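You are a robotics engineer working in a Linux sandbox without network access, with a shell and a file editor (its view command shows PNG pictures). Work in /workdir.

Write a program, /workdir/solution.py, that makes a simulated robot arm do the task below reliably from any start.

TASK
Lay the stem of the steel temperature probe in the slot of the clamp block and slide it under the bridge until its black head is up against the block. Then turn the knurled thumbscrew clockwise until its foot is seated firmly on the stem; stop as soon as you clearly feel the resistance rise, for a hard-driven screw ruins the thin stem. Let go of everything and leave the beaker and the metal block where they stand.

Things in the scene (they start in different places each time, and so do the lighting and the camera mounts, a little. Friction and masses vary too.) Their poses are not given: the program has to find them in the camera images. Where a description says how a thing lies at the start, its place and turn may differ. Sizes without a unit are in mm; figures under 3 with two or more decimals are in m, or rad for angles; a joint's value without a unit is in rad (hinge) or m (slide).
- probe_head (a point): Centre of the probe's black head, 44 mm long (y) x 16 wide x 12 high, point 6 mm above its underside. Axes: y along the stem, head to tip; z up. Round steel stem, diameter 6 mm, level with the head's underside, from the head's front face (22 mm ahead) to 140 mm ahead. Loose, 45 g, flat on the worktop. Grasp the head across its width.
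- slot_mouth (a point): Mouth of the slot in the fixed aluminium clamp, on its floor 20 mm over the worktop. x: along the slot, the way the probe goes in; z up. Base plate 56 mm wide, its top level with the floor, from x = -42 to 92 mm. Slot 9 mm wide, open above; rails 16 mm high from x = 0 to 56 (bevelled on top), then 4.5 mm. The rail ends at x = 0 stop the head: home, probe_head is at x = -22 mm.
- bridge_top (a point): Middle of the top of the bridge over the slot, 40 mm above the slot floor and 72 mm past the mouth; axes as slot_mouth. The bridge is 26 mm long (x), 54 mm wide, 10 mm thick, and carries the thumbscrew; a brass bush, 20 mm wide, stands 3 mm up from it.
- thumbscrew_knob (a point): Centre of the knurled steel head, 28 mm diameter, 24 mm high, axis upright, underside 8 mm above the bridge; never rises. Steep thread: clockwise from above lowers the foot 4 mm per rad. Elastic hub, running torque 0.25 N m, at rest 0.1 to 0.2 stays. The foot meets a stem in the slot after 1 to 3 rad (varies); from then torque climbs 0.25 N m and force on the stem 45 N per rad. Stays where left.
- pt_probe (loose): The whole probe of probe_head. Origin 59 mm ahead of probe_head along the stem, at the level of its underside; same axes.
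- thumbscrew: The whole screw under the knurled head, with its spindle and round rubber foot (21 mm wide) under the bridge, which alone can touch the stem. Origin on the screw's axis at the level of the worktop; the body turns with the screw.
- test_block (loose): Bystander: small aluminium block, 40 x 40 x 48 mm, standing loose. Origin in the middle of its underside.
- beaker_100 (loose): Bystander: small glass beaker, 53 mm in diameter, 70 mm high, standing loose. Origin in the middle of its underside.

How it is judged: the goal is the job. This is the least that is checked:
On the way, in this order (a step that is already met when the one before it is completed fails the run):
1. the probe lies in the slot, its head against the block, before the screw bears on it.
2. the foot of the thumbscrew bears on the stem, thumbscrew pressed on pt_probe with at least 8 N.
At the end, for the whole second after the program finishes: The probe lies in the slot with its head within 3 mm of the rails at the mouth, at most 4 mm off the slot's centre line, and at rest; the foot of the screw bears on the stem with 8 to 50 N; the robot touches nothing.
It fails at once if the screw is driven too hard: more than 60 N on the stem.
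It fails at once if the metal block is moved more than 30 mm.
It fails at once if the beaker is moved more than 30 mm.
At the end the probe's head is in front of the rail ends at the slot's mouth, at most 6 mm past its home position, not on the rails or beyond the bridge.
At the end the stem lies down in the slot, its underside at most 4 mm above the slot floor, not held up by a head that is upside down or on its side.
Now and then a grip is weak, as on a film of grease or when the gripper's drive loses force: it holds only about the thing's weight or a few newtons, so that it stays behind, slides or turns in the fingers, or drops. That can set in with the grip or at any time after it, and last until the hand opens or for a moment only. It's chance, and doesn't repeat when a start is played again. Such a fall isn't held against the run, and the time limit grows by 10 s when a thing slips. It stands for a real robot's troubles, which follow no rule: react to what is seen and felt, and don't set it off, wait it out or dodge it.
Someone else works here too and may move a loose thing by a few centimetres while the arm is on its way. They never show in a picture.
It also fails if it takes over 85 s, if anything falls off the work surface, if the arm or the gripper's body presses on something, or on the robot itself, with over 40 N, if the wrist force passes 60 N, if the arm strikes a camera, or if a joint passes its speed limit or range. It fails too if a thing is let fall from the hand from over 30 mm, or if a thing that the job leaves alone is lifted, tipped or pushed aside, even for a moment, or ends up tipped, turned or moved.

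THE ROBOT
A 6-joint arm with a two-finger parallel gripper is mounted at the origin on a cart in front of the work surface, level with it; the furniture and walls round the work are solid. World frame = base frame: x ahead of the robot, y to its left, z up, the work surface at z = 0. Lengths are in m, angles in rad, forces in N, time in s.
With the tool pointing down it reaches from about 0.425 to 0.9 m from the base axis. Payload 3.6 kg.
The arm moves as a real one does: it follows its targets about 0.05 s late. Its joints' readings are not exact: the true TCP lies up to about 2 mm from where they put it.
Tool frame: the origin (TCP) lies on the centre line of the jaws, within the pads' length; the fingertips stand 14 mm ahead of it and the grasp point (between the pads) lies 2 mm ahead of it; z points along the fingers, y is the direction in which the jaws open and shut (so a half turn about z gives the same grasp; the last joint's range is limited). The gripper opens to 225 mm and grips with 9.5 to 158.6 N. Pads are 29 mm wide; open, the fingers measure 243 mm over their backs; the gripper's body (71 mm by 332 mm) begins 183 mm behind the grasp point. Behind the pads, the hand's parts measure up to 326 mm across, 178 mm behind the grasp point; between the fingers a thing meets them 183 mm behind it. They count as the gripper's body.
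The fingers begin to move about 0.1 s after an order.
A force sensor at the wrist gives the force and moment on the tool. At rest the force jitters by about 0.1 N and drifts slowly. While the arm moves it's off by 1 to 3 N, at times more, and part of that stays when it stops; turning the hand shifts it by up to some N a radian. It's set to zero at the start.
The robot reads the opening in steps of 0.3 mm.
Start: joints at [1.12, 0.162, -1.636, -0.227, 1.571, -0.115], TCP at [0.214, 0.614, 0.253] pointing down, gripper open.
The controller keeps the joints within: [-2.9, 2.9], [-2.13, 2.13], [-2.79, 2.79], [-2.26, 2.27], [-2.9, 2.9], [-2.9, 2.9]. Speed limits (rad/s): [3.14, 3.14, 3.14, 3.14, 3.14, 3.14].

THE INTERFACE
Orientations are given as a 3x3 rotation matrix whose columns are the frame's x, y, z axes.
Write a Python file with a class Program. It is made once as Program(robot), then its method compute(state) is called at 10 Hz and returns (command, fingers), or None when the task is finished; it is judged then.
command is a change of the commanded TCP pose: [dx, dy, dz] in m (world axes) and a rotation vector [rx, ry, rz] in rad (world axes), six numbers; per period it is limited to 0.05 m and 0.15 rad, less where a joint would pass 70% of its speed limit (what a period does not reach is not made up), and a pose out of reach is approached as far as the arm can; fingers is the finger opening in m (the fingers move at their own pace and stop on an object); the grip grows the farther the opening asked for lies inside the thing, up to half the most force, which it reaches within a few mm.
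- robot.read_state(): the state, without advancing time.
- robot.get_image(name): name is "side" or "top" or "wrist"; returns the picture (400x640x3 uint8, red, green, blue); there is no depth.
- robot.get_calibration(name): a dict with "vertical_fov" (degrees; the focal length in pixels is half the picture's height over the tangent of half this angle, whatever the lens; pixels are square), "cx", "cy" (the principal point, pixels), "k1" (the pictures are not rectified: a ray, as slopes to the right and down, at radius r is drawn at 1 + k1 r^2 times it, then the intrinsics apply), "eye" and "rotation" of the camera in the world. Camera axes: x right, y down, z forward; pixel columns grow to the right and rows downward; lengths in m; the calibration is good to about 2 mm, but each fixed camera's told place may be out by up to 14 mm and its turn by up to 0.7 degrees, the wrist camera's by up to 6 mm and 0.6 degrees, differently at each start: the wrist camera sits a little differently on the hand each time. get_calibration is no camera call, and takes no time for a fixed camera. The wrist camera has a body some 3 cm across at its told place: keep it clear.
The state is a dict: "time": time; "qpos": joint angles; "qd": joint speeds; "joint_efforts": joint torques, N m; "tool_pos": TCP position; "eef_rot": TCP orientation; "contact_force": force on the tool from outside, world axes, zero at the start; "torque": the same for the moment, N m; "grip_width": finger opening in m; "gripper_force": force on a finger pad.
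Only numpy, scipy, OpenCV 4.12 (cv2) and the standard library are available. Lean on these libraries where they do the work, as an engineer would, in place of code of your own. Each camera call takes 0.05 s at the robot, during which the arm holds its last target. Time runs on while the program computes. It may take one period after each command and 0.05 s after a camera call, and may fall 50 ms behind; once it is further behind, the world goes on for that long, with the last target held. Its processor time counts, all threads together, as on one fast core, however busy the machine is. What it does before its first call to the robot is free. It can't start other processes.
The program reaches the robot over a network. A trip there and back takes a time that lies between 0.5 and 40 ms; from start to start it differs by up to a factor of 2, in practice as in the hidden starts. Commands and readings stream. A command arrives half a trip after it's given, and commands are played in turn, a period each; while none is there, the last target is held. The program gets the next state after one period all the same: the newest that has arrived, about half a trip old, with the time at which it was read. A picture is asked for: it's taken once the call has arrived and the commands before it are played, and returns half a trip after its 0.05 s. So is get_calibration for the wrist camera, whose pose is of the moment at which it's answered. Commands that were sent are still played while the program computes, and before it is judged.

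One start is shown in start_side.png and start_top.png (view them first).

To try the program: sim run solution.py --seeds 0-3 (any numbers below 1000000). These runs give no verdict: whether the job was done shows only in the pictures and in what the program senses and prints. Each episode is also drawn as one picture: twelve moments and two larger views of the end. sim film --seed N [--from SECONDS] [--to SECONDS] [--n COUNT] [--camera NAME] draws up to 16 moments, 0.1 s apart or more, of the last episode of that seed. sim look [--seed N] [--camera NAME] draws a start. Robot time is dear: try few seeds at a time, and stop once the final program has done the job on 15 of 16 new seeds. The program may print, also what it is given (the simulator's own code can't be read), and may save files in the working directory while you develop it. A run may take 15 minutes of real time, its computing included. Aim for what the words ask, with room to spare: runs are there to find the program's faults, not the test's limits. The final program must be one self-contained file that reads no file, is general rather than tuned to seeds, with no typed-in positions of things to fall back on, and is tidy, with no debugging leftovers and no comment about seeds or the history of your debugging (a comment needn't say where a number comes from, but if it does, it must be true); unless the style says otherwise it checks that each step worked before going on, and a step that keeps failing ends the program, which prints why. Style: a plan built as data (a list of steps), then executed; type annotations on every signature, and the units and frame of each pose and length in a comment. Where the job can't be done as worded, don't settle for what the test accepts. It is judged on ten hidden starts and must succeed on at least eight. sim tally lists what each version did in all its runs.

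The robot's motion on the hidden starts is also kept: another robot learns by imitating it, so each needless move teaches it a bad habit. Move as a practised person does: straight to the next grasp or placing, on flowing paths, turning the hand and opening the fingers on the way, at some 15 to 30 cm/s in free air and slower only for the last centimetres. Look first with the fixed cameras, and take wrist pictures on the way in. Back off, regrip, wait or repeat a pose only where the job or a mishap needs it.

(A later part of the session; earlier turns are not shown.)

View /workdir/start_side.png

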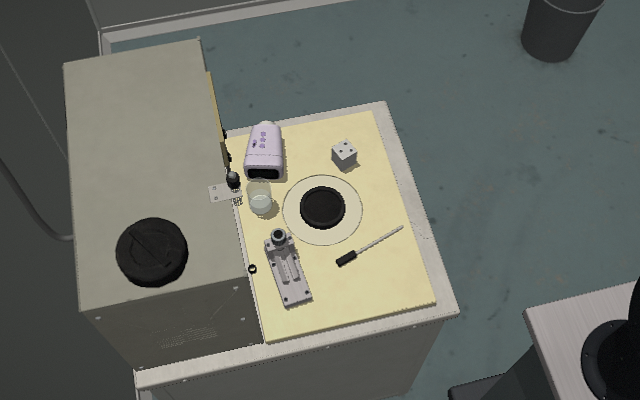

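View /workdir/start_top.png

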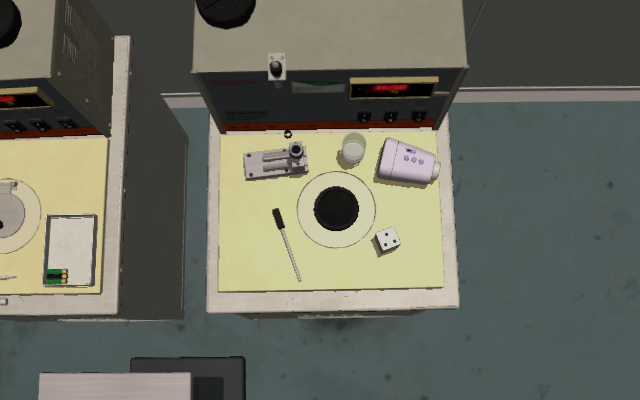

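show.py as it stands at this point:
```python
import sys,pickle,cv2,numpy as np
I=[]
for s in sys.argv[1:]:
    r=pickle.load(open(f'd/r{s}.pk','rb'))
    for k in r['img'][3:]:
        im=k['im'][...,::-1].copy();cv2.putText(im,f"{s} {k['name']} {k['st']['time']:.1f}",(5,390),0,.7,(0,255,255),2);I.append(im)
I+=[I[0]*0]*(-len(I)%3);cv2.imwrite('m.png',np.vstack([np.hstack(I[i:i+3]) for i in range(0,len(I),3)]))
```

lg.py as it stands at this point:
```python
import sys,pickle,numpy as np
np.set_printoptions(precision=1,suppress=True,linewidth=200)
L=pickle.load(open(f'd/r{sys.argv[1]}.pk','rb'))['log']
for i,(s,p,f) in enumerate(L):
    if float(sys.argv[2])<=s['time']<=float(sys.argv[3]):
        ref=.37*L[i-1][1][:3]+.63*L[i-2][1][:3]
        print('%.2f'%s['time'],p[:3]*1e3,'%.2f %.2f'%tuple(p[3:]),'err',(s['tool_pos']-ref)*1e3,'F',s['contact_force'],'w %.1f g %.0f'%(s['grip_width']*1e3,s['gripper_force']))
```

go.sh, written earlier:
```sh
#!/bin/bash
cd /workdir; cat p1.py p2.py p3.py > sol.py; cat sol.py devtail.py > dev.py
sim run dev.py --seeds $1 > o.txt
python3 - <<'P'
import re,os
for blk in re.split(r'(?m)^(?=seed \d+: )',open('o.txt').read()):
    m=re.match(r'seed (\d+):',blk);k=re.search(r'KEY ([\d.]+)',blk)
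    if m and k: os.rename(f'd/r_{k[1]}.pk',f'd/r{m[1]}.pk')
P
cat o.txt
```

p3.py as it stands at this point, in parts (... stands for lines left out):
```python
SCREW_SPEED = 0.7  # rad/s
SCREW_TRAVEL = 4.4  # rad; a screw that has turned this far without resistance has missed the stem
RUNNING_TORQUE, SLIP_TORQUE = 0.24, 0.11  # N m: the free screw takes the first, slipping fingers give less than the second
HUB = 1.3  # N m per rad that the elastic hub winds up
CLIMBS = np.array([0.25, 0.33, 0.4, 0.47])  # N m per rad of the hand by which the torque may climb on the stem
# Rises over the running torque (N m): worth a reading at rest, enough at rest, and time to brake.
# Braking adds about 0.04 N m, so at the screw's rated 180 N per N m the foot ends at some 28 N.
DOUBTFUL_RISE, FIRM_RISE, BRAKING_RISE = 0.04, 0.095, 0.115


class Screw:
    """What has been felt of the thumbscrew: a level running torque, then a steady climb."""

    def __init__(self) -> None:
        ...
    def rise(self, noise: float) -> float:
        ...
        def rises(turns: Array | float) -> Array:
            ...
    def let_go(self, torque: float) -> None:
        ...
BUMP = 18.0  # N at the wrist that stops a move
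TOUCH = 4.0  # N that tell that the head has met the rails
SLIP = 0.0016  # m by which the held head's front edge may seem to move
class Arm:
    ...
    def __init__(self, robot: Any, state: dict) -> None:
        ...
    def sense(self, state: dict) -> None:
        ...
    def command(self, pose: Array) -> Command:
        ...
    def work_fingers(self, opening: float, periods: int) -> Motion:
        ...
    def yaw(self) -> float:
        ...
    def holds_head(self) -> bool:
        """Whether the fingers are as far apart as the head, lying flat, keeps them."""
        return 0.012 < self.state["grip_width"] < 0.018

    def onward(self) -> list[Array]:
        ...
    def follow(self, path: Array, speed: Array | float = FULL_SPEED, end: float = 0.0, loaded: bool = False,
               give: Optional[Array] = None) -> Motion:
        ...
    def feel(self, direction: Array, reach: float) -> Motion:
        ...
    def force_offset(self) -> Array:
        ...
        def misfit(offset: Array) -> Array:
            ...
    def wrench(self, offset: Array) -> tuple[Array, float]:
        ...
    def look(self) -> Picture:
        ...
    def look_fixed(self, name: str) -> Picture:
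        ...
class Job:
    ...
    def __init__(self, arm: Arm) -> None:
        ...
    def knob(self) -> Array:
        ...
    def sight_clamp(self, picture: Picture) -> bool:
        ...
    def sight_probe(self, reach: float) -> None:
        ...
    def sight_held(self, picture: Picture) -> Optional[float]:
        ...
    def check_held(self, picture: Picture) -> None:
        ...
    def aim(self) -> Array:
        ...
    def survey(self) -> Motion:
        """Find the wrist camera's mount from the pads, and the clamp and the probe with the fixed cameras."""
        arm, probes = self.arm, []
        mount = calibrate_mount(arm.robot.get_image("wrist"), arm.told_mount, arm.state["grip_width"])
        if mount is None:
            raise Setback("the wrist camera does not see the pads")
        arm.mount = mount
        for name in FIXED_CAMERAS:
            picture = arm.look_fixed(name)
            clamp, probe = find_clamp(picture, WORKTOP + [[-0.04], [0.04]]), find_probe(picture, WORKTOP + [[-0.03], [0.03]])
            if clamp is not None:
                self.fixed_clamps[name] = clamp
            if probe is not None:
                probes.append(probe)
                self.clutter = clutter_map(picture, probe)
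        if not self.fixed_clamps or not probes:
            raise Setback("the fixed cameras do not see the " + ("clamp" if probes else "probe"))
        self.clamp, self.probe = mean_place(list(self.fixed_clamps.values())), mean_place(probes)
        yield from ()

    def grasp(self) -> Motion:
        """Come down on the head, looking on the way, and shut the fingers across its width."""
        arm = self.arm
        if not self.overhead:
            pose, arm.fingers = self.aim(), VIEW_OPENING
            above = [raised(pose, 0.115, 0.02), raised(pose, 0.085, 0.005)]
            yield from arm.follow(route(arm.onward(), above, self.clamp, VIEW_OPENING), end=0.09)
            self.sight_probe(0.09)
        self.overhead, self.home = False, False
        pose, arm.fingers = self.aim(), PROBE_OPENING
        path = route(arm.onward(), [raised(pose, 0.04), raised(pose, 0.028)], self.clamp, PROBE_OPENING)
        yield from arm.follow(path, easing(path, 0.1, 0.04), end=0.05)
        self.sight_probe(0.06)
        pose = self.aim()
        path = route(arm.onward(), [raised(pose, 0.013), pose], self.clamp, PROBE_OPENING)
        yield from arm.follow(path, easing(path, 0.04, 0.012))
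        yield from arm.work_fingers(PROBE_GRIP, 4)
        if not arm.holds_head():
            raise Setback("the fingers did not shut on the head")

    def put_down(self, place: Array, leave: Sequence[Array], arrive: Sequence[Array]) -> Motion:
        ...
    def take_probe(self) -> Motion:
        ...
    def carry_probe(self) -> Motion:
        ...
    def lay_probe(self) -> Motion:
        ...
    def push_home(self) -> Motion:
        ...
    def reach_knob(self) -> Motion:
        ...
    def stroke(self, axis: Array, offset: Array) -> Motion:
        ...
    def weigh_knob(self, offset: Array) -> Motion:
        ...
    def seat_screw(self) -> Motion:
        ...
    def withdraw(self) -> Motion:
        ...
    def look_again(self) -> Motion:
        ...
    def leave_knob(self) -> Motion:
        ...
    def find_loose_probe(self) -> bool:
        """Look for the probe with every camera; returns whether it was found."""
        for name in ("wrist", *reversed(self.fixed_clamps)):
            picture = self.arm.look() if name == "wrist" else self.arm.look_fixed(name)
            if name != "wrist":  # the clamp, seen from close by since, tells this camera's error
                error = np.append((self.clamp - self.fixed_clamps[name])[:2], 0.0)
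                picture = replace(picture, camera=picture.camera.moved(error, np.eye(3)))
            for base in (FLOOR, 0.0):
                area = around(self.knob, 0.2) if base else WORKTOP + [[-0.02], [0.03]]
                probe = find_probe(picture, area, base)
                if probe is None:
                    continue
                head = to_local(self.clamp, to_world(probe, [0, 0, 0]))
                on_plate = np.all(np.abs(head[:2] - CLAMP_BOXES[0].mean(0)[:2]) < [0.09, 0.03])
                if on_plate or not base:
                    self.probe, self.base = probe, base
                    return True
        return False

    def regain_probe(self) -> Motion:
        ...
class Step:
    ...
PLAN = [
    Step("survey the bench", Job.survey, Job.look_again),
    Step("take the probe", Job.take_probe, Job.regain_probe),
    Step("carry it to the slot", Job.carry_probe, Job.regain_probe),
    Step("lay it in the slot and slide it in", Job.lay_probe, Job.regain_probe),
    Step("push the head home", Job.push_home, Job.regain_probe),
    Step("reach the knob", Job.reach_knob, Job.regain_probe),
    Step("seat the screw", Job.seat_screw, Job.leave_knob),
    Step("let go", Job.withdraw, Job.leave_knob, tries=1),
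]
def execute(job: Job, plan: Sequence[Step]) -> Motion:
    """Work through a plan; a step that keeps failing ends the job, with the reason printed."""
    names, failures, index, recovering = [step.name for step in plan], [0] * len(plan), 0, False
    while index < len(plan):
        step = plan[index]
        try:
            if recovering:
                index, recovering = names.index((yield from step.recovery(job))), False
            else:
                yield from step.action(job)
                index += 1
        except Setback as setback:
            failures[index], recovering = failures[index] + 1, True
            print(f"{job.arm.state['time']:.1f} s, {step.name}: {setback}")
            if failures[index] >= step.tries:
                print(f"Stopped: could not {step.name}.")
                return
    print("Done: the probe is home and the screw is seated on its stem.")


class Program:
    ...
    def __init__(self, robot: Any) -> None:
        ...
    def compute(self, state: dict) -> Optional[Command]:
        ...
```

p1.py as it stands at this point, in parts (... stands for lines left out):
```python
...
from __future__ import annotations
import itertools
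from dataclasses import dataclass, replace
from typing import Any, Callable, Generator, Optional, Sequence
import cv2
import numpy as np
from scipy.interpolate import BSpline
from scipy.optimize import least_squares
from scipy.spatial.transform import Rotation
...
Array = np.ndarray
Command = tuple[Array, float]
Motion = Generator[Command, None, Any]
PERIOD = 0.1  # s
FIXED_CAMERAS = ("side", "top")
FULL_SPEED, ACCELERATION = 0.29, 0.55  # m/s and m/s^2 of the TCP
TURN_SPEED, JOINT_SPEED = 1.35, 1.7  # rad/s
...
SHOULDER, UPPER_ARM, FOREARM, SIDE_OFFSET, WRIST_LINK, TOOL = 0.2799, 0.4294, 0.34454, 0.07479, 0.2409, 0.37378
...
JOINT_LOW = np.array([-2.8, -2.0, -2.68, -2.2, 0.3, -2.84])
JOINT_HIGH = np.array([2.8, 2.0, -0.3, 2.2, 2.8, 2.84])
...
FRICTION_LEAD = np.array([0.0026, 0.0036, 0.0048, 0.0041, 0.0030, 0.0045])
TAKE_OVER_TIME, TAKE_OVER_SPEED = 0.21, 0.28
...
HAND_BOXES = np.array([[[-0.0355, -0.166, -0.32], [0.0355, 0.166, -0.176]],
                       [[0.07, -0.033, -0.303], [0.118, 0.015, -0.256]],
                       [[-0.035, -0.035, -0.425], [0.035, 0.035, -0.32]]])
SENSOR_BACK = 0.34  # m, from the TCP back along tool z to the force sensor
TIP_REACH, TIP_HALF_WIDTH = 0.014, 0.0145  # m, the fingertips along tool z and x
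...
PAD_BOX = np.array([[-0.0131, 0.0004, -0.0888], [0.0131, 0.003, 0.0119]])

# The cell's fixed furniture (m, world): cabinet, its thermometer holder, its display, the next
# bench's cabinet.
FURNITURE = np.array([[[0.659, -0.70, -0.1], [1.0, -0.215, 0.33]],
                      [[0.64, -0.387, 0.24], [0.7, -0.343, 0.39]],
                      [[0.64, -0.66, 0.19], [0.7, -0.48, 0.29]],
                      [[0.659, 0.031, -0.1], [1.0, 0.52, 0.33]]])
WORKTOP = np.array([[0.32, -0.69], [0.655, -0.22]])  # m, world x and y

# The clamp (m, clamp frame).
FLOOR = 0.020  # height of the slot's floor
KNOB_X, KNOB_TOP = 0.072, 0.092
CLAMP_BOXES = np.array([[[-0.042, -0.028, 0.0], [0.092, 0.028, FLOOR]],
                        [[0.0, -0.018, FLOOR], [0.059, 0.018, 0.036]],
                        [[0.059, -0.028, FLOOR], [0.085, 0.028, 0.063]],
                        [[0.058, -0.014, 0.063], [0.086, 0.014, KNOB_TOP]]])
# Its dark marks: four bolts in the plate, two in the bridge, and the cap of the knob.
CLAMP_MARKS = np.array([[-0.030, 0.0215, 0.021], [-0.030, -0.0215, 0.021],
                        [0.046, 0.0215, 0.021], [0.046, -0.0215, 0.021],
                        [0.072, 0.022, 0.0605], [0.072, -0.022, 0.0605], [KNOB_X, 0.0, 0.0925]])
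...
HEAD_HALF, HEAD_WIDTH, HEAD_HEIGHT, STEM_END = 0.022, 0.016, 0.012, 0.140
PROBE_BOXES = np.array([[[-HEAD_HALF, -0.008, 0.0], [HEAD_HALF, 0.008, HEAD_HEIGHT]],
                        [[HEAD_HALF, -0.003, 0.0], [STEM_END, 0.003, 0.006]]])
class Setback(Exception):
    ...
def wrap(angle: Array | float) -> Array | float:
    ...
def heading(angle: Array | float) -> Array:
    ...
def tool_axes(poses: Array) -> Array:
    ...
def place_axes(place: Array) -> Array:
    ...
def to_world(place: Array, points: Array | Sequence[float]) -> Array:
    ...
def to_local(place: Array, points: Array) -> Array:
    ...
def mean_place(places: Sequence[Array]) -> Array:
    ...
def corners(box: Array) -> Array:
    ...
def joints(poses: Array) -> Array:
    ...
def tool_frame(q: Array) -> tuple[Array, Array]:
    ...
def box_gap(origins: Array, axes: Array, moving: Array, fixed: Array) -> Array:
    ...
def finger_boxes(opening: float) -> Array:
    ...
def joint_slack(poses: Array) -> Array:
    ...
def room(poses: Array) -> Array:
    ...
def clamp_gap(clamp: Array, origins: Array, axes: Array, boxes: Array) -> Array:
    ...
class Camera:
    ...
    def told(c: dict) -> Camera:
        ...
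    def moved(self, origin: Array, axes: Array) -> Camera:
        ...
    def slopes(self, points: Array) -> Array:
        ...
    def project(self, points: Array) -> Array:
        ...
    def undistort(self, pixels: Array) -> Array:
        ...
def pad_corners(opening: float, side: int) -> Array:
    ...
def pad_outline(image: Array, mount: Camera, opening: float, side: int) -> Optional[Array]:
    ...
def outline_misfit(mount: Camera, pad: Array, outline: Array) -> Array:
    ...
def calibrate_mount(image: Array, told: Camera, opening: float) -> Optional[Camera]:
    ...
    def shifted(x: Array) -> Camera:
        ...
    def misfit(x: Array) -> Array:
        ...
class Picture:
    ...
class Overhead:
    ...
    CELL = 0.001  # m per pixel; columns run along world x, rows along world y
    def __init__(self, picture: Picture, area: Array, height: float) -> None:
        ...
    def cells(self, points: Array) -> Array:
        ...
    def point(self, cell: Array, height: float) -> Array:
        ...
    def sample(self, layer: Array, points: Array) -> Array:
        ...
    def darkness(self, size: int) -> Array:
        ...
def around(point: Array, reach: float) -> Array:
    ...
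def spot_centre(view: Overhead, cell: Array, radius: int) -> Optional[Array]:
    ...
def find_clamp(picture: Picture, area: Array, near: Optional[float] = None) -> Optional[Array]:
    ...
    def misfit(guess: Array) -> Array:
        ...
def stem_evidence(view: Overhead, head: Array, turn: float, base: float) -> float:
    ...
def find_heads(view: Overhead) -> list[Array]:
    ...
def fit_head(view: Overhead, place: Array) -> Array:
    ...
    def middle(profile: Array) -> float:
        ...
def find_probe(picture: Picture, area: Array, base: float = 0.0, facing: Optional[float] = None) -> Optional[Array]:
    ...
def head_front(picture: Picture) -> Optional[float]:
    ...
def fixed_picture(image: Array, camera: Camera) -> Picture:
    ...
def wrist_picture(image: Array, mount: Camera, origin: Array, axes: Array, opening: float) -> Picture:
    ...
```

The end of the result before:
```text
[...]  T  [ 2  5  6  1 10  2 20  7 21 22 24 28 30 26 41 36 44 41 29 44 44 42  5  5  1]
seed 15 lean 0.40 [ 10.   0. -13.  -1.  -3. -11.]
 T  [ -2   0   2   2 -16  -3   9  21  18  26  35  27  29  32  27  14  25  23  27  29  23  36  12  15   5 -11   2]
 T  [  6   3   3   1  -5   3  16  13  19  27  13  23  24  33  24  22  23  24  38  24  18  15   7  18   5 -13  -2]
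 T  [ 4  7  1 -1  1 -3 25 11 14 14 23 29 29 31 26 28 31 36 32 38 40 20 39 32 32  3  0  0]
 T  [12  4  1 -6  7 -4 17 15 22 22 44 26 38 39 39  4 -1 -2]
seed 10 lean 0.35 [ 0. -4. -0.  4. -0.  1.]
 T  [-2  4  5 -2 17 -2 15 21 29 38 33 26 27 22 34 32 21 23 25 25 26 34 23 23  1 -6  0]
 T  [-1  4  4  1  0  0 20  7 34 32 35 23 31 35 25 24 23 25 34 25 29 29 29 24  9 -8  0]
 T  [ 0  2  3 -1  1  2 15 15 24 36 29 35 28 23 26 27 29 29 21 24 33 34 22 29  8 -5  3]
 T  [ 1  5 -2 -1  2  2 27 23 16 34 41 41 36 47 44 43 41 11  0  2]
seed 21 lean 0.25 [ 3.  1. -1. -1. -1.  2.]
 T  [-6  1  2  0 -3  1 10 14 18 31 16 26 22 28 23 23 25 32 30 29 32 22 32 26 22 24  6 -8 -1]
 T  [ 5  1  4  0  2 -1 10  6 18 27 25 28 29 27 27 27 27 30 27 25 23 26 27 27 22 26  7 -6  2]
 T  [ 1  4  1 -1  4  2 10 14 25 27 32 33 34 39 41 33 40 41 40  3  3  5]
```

```bash
cd /workdir; sed -i 's/= 0.04, 0.095, 0.115/= 0.04, 0.09, 0.115/' p3.py; cat > inj.py <<'E'
CNT={}
def hook(s,st,c):
    fl=s.commands.gi_frame.f_locals
    if fl['recovering']: return c
    n=fl['step'].name.split()[0];CNT[n]=CNT.get(n,0)+1
    for name,a,b,w in INJ:
        if n==name and a<=CNT[n]<b and c[1]<w:
            if CNT[n]==a: note('INJECT',name,w)
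            return c[0],w
    return c
E
(cat inj.py; echo "INJ=[('carry',10,13,.0156),('seat',14,24,.0285)]") > hook.py; ./go.sh 0,4 | grep -v 'plan_grip\|KEY'; python3 show.py 0 4
```

View /workdir/m.png

```text
seed 0: ran (39.26 s, 0.59 s of it while the program computed)
  peaks (forces smoothed over 0.04 s; joint_speed as a share of its limit): {'wrist_N': 5.21, 'joint_speed': 0.49}
  printed:
    4.3 find_clamp None
    4.3 find_probe [ 0.3657 -0.2688 -0.1693]
    5.0 find_clamp None
    5.0 find_probe [ 0.3656 -0.2691 -0.1785]
    9.8 find_clamp [ 0.5923 -0.2712 -1.7835]
    9.8 find_probe [ 0.4004 -0.2702 -1.8075]
    10.9 head_front -0.5
    11.5 head_front -0.5
    12.0 INJECT carry 0.0156
    12.8 s, carry it to the slot: the probe has left the fingers
    13.0 find_heads []
    13.0 find_probe None
    13.0 find_probe None
    13.0 find_heads [array([265.8407, 195.8122,   0.    ])]
    13.0 find_probe None
    13.0 find_probe None
    13.0 find_heads []
    13.0 find_probe None
    13.0 find_probe None
    14.2 find_heads []
    14.2 find_probe None
    14.2 find_probe None
    14.2 find_heads [array([-211.2903,  -34.1103,    0.    ])]
    14.2 find_probe None
    14.2 find_probe None
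    14.2 find_heads [array([-100.9345,   60.1437,    0.    ])]
    14.2 find_probe [ 0.6724 -0.1852  1.585 ]
    14.2 find_probe [ 0.6732 -0.1912  1.5845]
    17.4 find_clamp None
    17.4 find_probe None
    17.4 s, take the probe: the probe is not where it was
    17.7 find_heads []
    17.7 find_probe None
    17.7 find_probe None
    17.7 find_heads []
    17.7 find_probe None
    17.7 find_probe None
    17.7 find_heads []
    17.7 find_probe None
    17.7 find_probe None
    20.9 find_heads []
    20.9 find_probe None
    20.9 find_probe None
    20.9 find_heads []
    20.9 find_probe None
    20.9 find_probe None
    20.9 find_heads [array([-100.7588,   61.9761,    0.    ])]
    20.9 find_probe [ 0.6742 -0.1858  1.5876]
    20.9 find_probe [ 0.675  -0.1918  1.589 ]
    24.1 find_clamp None
    24.1 find_probe None
    24.1 s, take the probe: the probe is not where it was
    24.4 find_heads []
    24.4 find_probe None
    24.4 find_probe None
    24.4 find_heads []
    24.4 find_probe None
    24.4 find_probe None
    24.4 find_heads []
    24.4 find_probe None
    24.4 find_probe None
    27.7 find_heads []
    27.7 find_probe None
    27.7 find_probe None
    27.7 find_heads [array([-213.0778,  -33.3241,    0.    ])]
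    27.7 find_probe None
    27.7 find_probe None
    27.7 find_heads [array([-99.9461,  60.8945,   0.    ])]
    27.7 find_probe [ 0.673  -0.1863  1.5775]
    27.7 find_probe [ 0.6738 -0.1913  1.5833]
    30.9 find_clamp None
    30.9 find_probe None
    30.9 s, take the probe: the probe is not where it was
    31.2 find_heads []
    31.2 find_probe None
    31.2 find_probe None
    31.2 find_heads []
    31.2 find_probe None
    31.2 find_probe None
    31.2 find_heads []
    31.2 find_probe None
    31.2 find_probe None
    34.5 find_heads []
    34.5 find_probe None
    34.5 find_probe None
    34.5 find_heads [array([-212.5607,  -33.4904,    0.    ])]
    34.5 find_probe None
    34.5 find_probe None
    34.5 find_heads [array([-100.912 ,   60.7068,    0.    ])]
    34.5 find_probe [ 0.673  -0.1853  1.5814]
    34.5 find_probe [ 0.6738 -0.1911  1.5828]
    37.6 find_clamp None
    37.6 find_probe None
    37.6 s, take the probe: the probe is not where it was
    Stopped: could not take the probe.
seed 4: ran (34.62 s, 0.2 s of it while the program computed)
  peaks (forces smoothed over 0.04 s; joint_speed as a share of its limit): {'wrist_N': 5.66, 'joint_speed': 0.53}
  printed:
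    4.3 find_clamp None
    4.3 find_probe [ 0.3643 -0.2673 -0.021 ]
    5.2 find_clamp None
    5.2 find_probe [ 0.3645 -0.2676 -0.0172]
    9.2 find_clamp None
    9.2 find_probe [ 0.3607 -0.3699  0.2018]
    10.3 head_front -1.0
    11.0 head_front -1.0
    11.5 INJECT carry 0.0156
    12.3 s, carry it to the slot: the probe has left the fingers
    12.5 find_heads []
    12.5 find_probe None
    12.5 find_probe None
    12.5 find_heads []
    12.5 find_probe None
    12.5 find_probe None
    12.5 find_heads [array([301.4957, -72.646 ,   0.    ])]
    12.5 find_probe None
    12.5 find_probe None
    14.2 find_heads [array([  45.4693, -161.5952,    0.    ])]
    14.2 find_probe [ 0.4101 -0.2985 -0.8984]
    14.2 find_probe [ 0.4066 -0.3059 -0.8991]
    15.7 find_clamp [ 0.5855 -0.2849 -1.7566]
    15.7 find_probe [ 0.4062 -0.3052 -0.9207]
    16.3 find_clamp [ 0.5853 -0.2851 -1.7556]
    16.3 find_probe [ 0.4059 -0.3053 -0.9102]
    20.6 find_clamp None
    20.6 find_probe [ 0.4    -0.3105 -1.7913]
    21.8 s, take the probe: the fingers did not shut on the head
    22.7 find_heads [array([  52.5935, -175.7187,    0.    ])]
    22.7 find_probe [ 0.4029 -0.3045 -1.7936]
    22.7 find_probe [ 0.4015 -0.3095 -1.7947]
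    23.8 find_clamp None
    23.8 find_probe [ 0.4015 -0.3094 -1.7992]
    24.5 find_clamp None
    24.5 find_probe [ 0.4015 -0.3097 -1.7955]
    25.6 s, take the probe: the fingers did not shut on the head
    26.4 find_heads [array([  50.4268, -172.997 ,    0.    ])]
    26.4 find_probe [ 0.406  -0.3029 -1.7915]
    26.4 find_probe [ 0.4046 -0.3079 -1.7916]
    27.5 find_clamp None
    27.5 find_probe [ 0.4045 -0.3075 -1.7895]
    28.2 find_clamp None
    28.2 find_probe [ 0.4045 -0.3079 -1.795 ]
    29.3 s, take the probe: the fingers did not shut on the head
    30.2 find_heads [array([  49.4396, -172.2793,    0.    ])]
    30.2 find_probe [ 0.4069 -0.302  -1.7958]
    30.2 find_probe [ 0.4054 -0.307  -1.7973]
    31.3 find_clamp None
    31.3 find_probe [ 0.4053 -0.3067 -1.7938]
    32.0 find_clamp None
    32.0 find_probe [ 0.4053 -0.307  -1.7971]
    33.0 s, take the probe: the fingers did not shut on the head
    Stopped: could not take the probe.
seed 0 drawn, picture: /workdir/pics/film_78_0.png
seed 4 drawn, picture: /workdir/pics/film_78_4.png
2 run
```

```text
read_image /workdir/m.png failed: ret.returncode=1, ret.stderr=b'convert: the picture is 1920x8000 pixels; each side may be at most 4096\n'
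```

```bash
cd /workdir; cat show.py; sim film --seed 0 --from 11.8 --to 14.5 --n 12 --camera side; sim film --seed 4 --from 11.3 --to 13 --n 12 --camera wrist; python3 lg.py 4 11.3 12.6;python3 lg.py 4 16.5 22 | cut -c1-40,75- | sed -n '1~3p'
```

```text
import sys,pickle,cv2,numpy as np
I=[]
for s in sys.argv[1:]:
    r=pickle.load(open(f'd/r{s}.pk','rb'))
    for k in r['img'][3:]:
        im=k['im'][...,::-1].copy();cv2.putText(im,f"{s} {k['name']} {k['st']['time']:.1f}",(5,390),0,.7,(0,255,255),2);I.append(im)
I+=[I[0]*0]*(-len(I)%3);cv2.imwrite('m.png',np.vstack([np.hstack(I[i:i+3]) for i in range(0,len(I),3)]))
picture: /workdir/pics/part_1_0.png
picture: /workdir/pics/part_2_4.png
11.37 [ 364.3 -364.6  129.7] -0.05 0.47 err [ 0.3 -1.1  2.2] F [-2.2  1.2 -2.9] w 14.1 g 79
11.47 [ 369.5 -361.6  141.7] -0.15 0.44 err [ 0.3 -0.1  1.7] F [ 0.4  1.4 -2.8] w 14.1 g 79
11.57 [ 376.7 -356.7  151.2] -0.25 0.41 err [ 0.6 -0.8  2.5] F [-0.4 -0.  -0.1] w 14.1 g 79
11.67 [ 387.7 -348.2  159.3] -0.35 0.38 err [0.4 0.1 1.8] F [-0.1  2.8 -2.2] w 15.2 g 0
11.77 [ 403.  -335.4  165.4] -0.43 0.36 err [ 0.9 -0.9  2.9] F [-0.1 -0.  -0.7] w 15.5 g 0
11.87 [ 422.4 -318.6  168.9] -0.50 0.34 err [ 1.1 -0.7  2.8] F [-1.4 -0.6  1.1] w 15.5 g 0
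11.97 [ 434.  -308.5  171.1] -0.54 0.33 err [ 1.2 -0.6  3.1] F [-0.  -0.1  3.6] w 10.3 g 0
12.07 [ 439.8 -303.5  172.1] -0.56 0.32 err [ 1.4 -0.1  2.8] F [ 1.8  2.5 -0.2] w 8.2 g 0
12.17 [ 439.8 -303.5  172.1] -0.56 0.32 err [1.5 0.  3.1] F [1.2 1.9 1.3] w 7.9 g 0
12.27 [ 439.8 -303.5  172.1] -0.56 0.32 err [1.3 0.  3.1] F [1.3 2.3 0.5] w 7.9 g 0
12.37 [ 439.8 -303.5  172.1] -0.56 0.32 err [ 1.  -0.1  2.6] F [0.3 0.8 0.2] w 7.9 g 0
12.47 [ 440.5 -301.8  172.4] -0.57 0.32 err [ 0.9 -0.   2. ] F [-0.   0.7  0.2] w 14.4 g 0
16.52 [ 405.3 -304.    31.1] -0.92 0.10 2] w 40.1 g 0
16.82 [ 405.  -304.1   22.9] -0.91 0.10 5] w 40.1 g 0
17.12 [ 405.  -304.1   17.4] -0.91 0.10 -0.1] w 40.1 g 0
17.43 [ 405.  -304.1   17.4] -0.91 0.10 2] w 21.1 g 0
17.73 [ 404.9 -304.3   33.7] -0.94 0.10 -0.1] w 12.0 g 79
18.02 [ 403.8 -305.3   42.5] -1.15 0.10 w 12.0 g 79
18.32 [ 401.8 -307.2   42.7] -1.52 0.10 1] w 12.0 g 79
18.62 [ 400.5 -308.4   37.2] -1.76 0.10 w 12.0 g 79
18.93 [ 400.3 -308.6   20.3] -1.80 0.10 9] w 12.0 g 79
19.23 [ 400.3 -308.6   17.9] -1.80 0.10 9] w 12.0 g 79
19.52 [ 400.5 -308.    37.5] -1.80 0.13 -0.4] w 39.0 g 0
19.82 [ 401.  -305.7   46.8] -1.80 0.27 4] w 40.1 g 0
20.12 [ 401.6 -303.3   54.1] -1.80 0.40 -0.1] w 40.1 g 0
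20.43 [ 402.1 -301.1   56.2] -1.80 0.53 -0.1] w 40.1 g 0
20.81 [ 402.2 -300.7   36.2] -1.80 0.56  2.1] w 40.1 g 0
21.11 [ 402.  -301.5   27.4] -1.79 0.54  ] w 40.1 g 0
21.41 [ 402.  -301.5   21.5] -1.79 0.54 4] w 40.1 g 0
21.71 [ 402.  -301.5   21.5] -1.79 0.54 3] w 21.1 g 0
```

View /workdir/pics/part_1_0.png

View /workdir/pics/part_2_4.png

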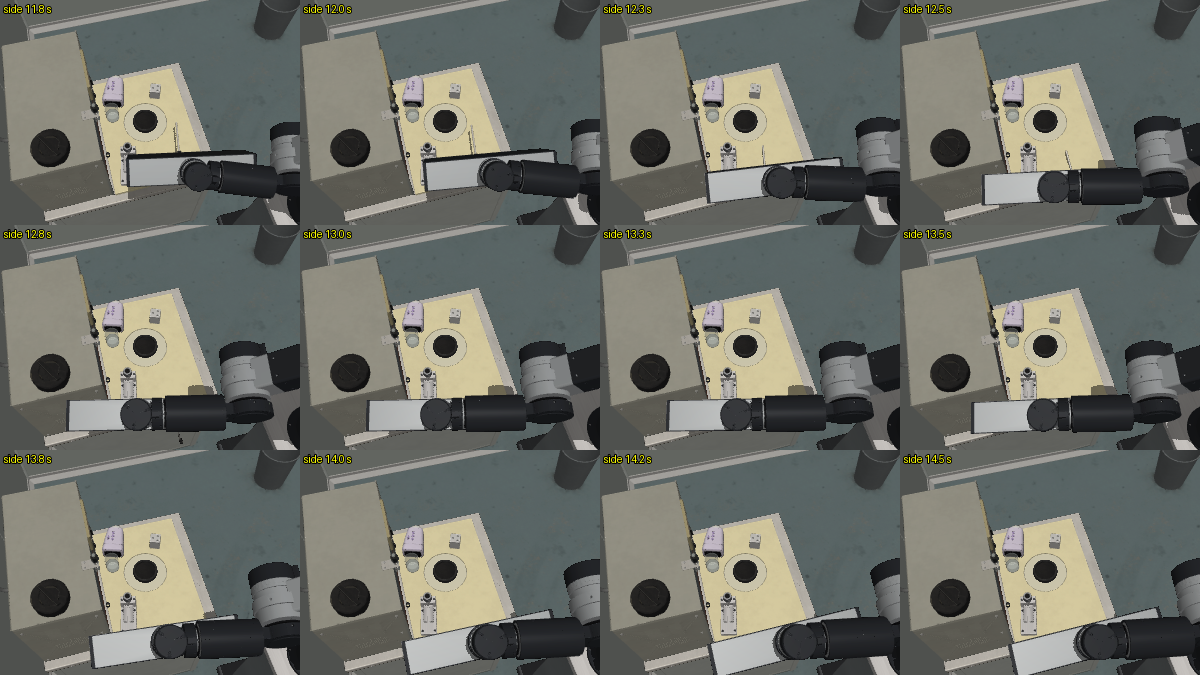

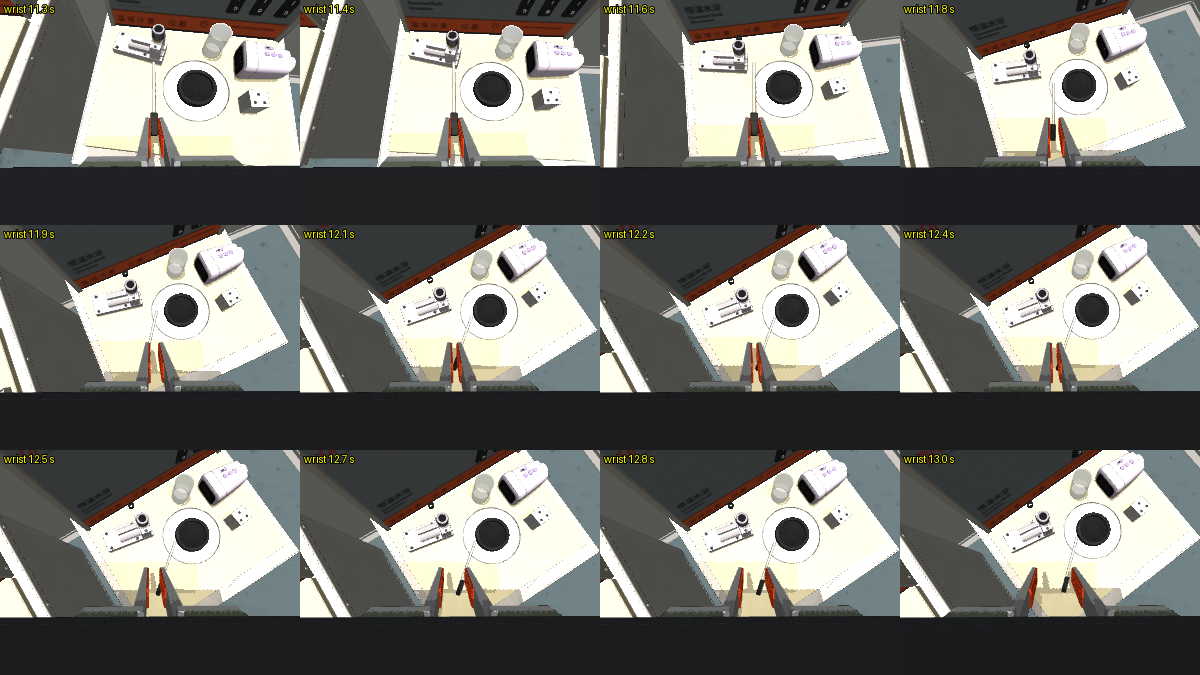

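```bash
cd /workdir; python3 - <<'E'
import pickle,cv2,numpy as np
r=pickle.load(open('d/r4.pk','rb'));I=[]
for k in r['img']:
    if k['name']=='wrist' and any(abs(k['st']['time']-t)<.06 for t in(5.2,9.2,16.3,20.6,24.5,28.2)):
        im=cv2.resize(k['im'][60:290,240:420,::-1],None,fx=3,fy=3,interpolation=cv2.INTER_CUBIC);cv2.putText(im,'%.1f'%k['st']['time'],(5,30),0,1,(0,0,255),2);I.append(im)
cv2.imwrite('m.png',np.vstack([np.hstack(I[:3]),np.hstack(I[3:6])]))
print([(round(s['time'],1),round(s['grip_width']*1e3,1)) for s,p,f in r['log'] if s['gripper_force']>70 and s['time']>21])
E
```

View /workdir/m.png

```text
[(21.8, 11.7), (21.9, 11.7), (25.6, 11.7), (25.6, 11.7), (29.3, 11.7), (29.4, 11.7), (33.0, 11.7)]
```

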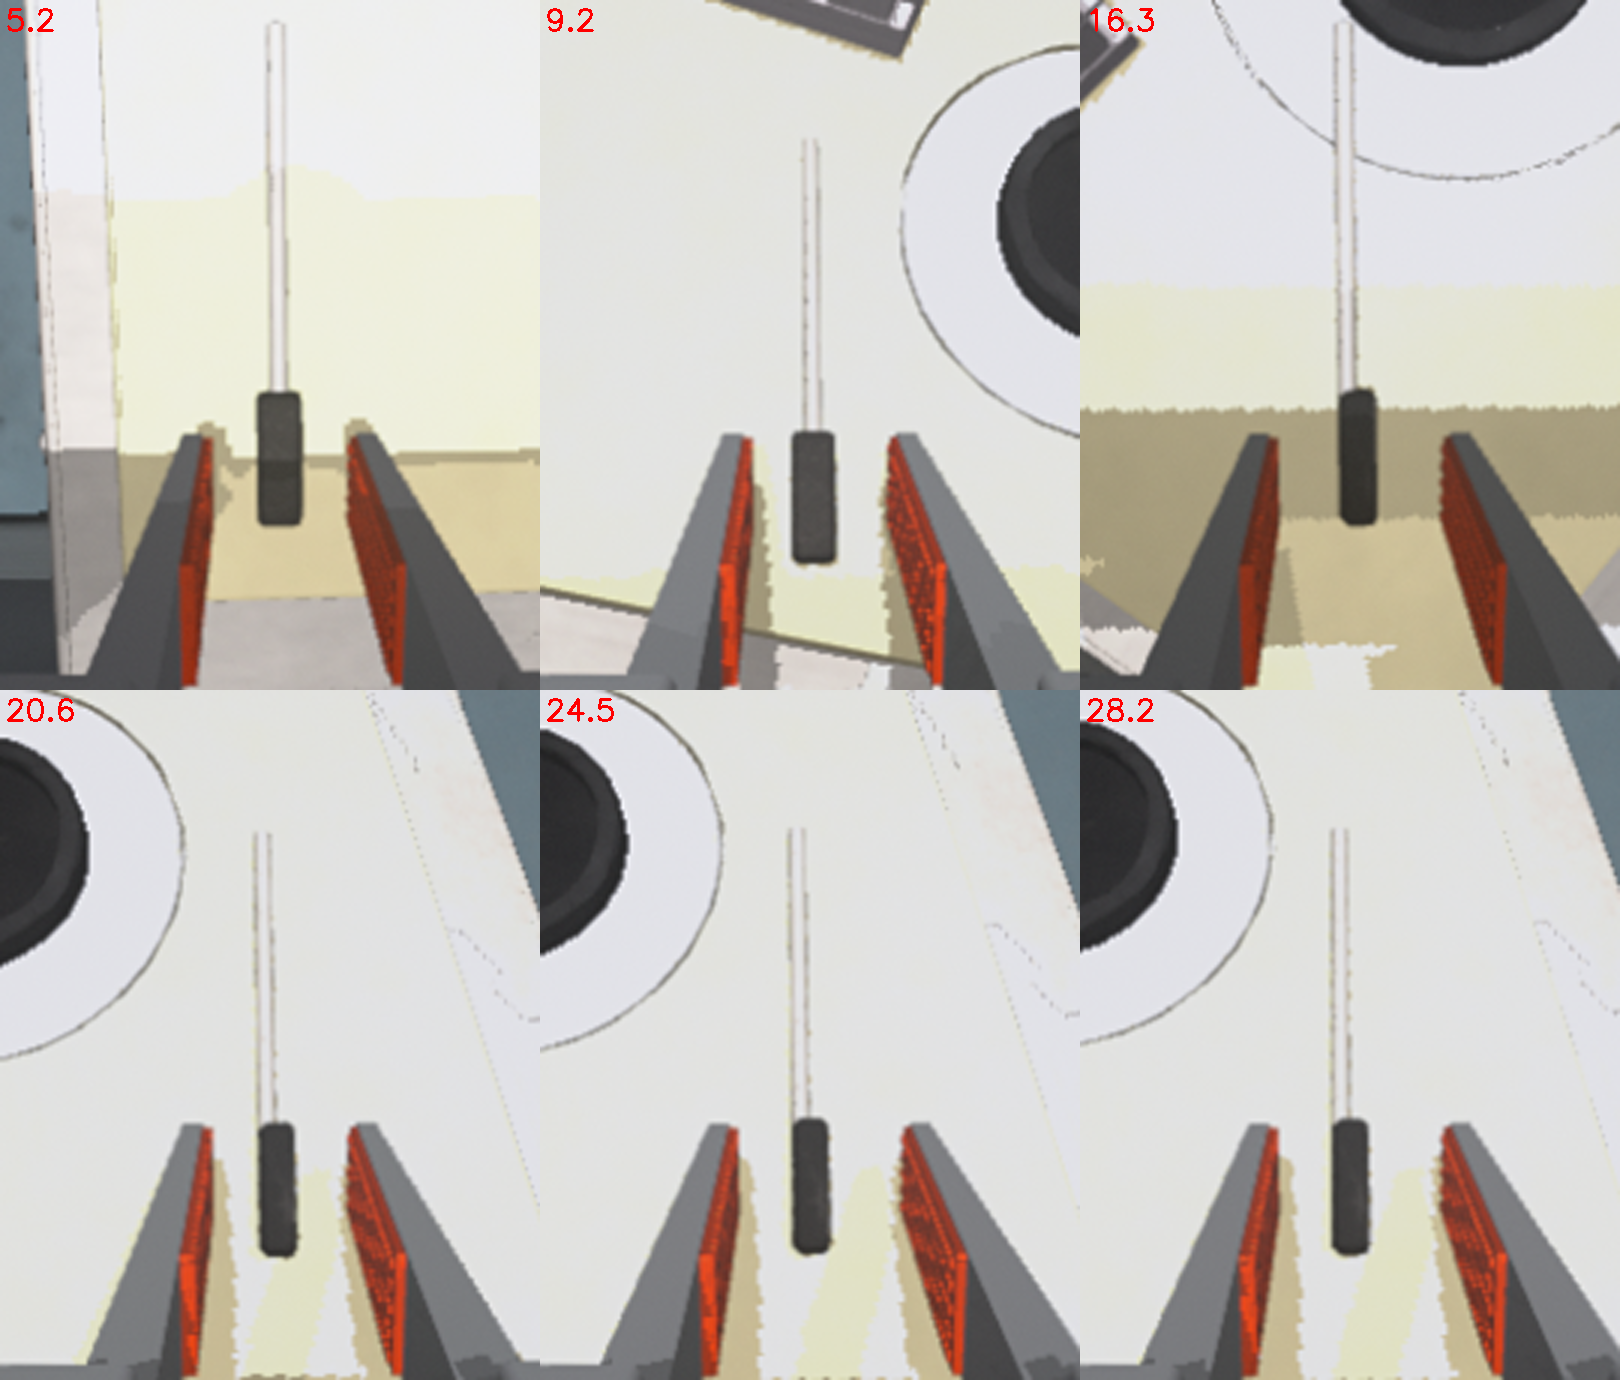

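```bash
cd /workdir; python3 - <<'E'
s=open('p1.py').read()
s=s.replace("""# m, world x and y

# The clamp""","""# m, world x and y
SEARCH_AREA = WORKTOP + [[-0.03, -0.03], [0.0, 0.03]]  # m, the same with its rim

# The clamp""")
open('p1.py','w').write(s)
s=open('p3.py').read()
s=s.replace("find_probe(picture, WORKTOP + [[-0.03], [0.03]])","find_probe(picture, SEARCH_AREA)").replace("else WORKTOP + [[-0.02], [0.03]]","else SEARCH_AREA")
s=s.replace("return 0.012 < self.state","return 0.0126 < self.state")
s=s.replace('''        if not arm.holds_head():
            raise Setback("the fingers did not shut on the head")''','''        if not arm.holds_head():
            on_side = abs(arm.state["grip_width"] - HEAD_HEIGHT) < 0.001
            raise Setback("the head lies on its side" if on_side else "the fingers did not shut on the head")''')
open('p3.py','w').write(s)
E
sed -i 's/^spy(G,.find_heads.,lambda a,r:\(.*\) if a\[0\].height>.02 else None)/spy(G,"find_heads",lambda a,r:\1 if a[0].height>.02 and r else None)/' devtail.py
(cat inj.py; echo "INJ=[('carry',12,16,.0148),('seat',14,24,.0285)]") > hook.py; ./go.sh 15 | grep -v 'plan_grip\|KEY\|None'; python3 lg.py 15 7.5 9 | cut -c1-45,75-;  cp pics/$(ls -t pics | head -1) a.png
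(cat inj.py; echo "INJ=[('lay',9,13,.018)]") > hook.py; ./go.sh 1 | grep -v 'plan_grip\|KEY\|None'; python3 show.py 1
```

```text
seed 15: ran (31.94 s, 0.17 s of it while the program computed)
  peaks (forces smoothed over 0.04 s; joint_speed as a share of its limit): {'wrist_N': 11.46, 'joint_speed': 0.53}
  printed:
    4.8 find_clamp [ 0.5955 -0.2954 -1.7731]
    4.8 find_probe [ 0.4542 -0.3667  0.8996]
    5.5 find_clamp [ 0.5963 -0.2962 -1.7722]
    5.5 find_probe [ 0.4545 -0.3677  0.8941]
    6.5 head_front -1.5
    7.2 head_front -1.5
    7.9 INJECT carry 0.0148
    9.9 head_front -1.75
    9.9 find_clamp [ 0.5964 -0.2958 -1.7729]
    13.8 feel True 3.5
    13.8 plan_strokes [ 0.4   0.52 -0.64]
    16.5 find_clamp [ 0.5968 -0.2958 -1.7735]
    16.5 find_heads [array([-22.7034,   0.2598,   0.    ])]
    18.5 INJECT seat 0.0285
    the fingers slip on the knob; gripping it again
    19.1 let_go 0.38 0.240
    22.6 let_go 1.31 0.245
    26.3 let_go 2.24 0.242
    seated: the torque has risen by 0.16 N m
    Done: the probe is home and the screw is seated on its stem.
seed 15 drawn, picture: /workdir/pics/film_79_15.png
1 run
7.59 [ 457.9 -349.   111.7] 0.54 0.51 err [ 0.8] w 14.1 g 79
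7.69 [ 461.  -340.4  115.5] 0.42 0.48 err [ 0.6] w 14.1 g 79
7.79 [ 464.4 -331.8  117.6] 0.31 0.45 err [0. w 14.1 g 79
7.89 [ 468.2 -322.8  119.4] 0.20 0.42 err [ 0.1] w 14.1 g 79
7.99 [ 472.6 -313.3  121.1] 0.09 0.40 err [-0. ] w 14.1 g 79
8.09 [ 477.5 -303.4  122.5] -0.02 0.37 err [-0.6] w 14.9 g 8
8.19 [ 483.1 -293.   123.8] -0.13 0.35 err [-1.1] w 14.9 g 5
8.29 [ 489.3 -282.   124.8] -0.24 0.34 err [-0.2] w 14.9 g 5
8.39 [ 496.1 -270.4  125.7] -0.35 0.32 err [-0.7] w 14.9 g 5
8.49 [ 503.7 -258.2  126.3] -0.47 0.31 err [-1.1] w 14.1 g 79
8.59 [ 511.9 -245.8  126.7] -0.58 0.30 err [-1.3] w 14.1 g 79
8.69 [ 520.6 -234.5  126.9] -0.69 0.30 err [-0.3] w 14.1 g 79
8.79 [ 529.9 -224.7  127.1] -0.81 0.29 err [-1.1] w 14.1 g 79
8.89 [ 539.8 -216.3  127.1] -0.93 0.30 err [-1.1] w 14.1 g 79
8.99 [ 550.3 -209.7  127. ] -1.06 0.30 err [-0.7] w 14.1 g 79
seed 1: ran (16.22 s, 0.17 s of it while the program computed)
  peaks (forces smoothed over 0.04 s; joint_speed as a share of its limit): {'wrist_N': 5.72, 'joint_speed': 0.38}
  printed:
    4.4 find_probe [ 0.4764 -0.3365 -2.9232]
    5.2 find_probe [ 0.4772 -0.337  -2.942 ]
    6.4 head_front 0.65
    7.0 head_front 0.65
    9.0 head_front 0.65
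    9.0 find_clamp [ 0.5582 -0.2859 -1.3717]
    9.9 INJECT lay 0.018
    10.8 s, lay it in the slot and slide it in: the probe has left the fingers
    11.8 find_heads [array([-227.445 ,  -93.4279,    0.    ])]
    13.1 s, lay it in the slot and slide it in: no camera sees the probe
    13.8 s, lay it in the slot and slide it in: no camera sees the probe
    14.5 s, lay it in the slot and slide it in: no camera sees the probe
    Stopped: could not lay it in the slot and slide it in.
seed 1 drawn, picture: /workdir/pics/film_80_1.png
1 run
```

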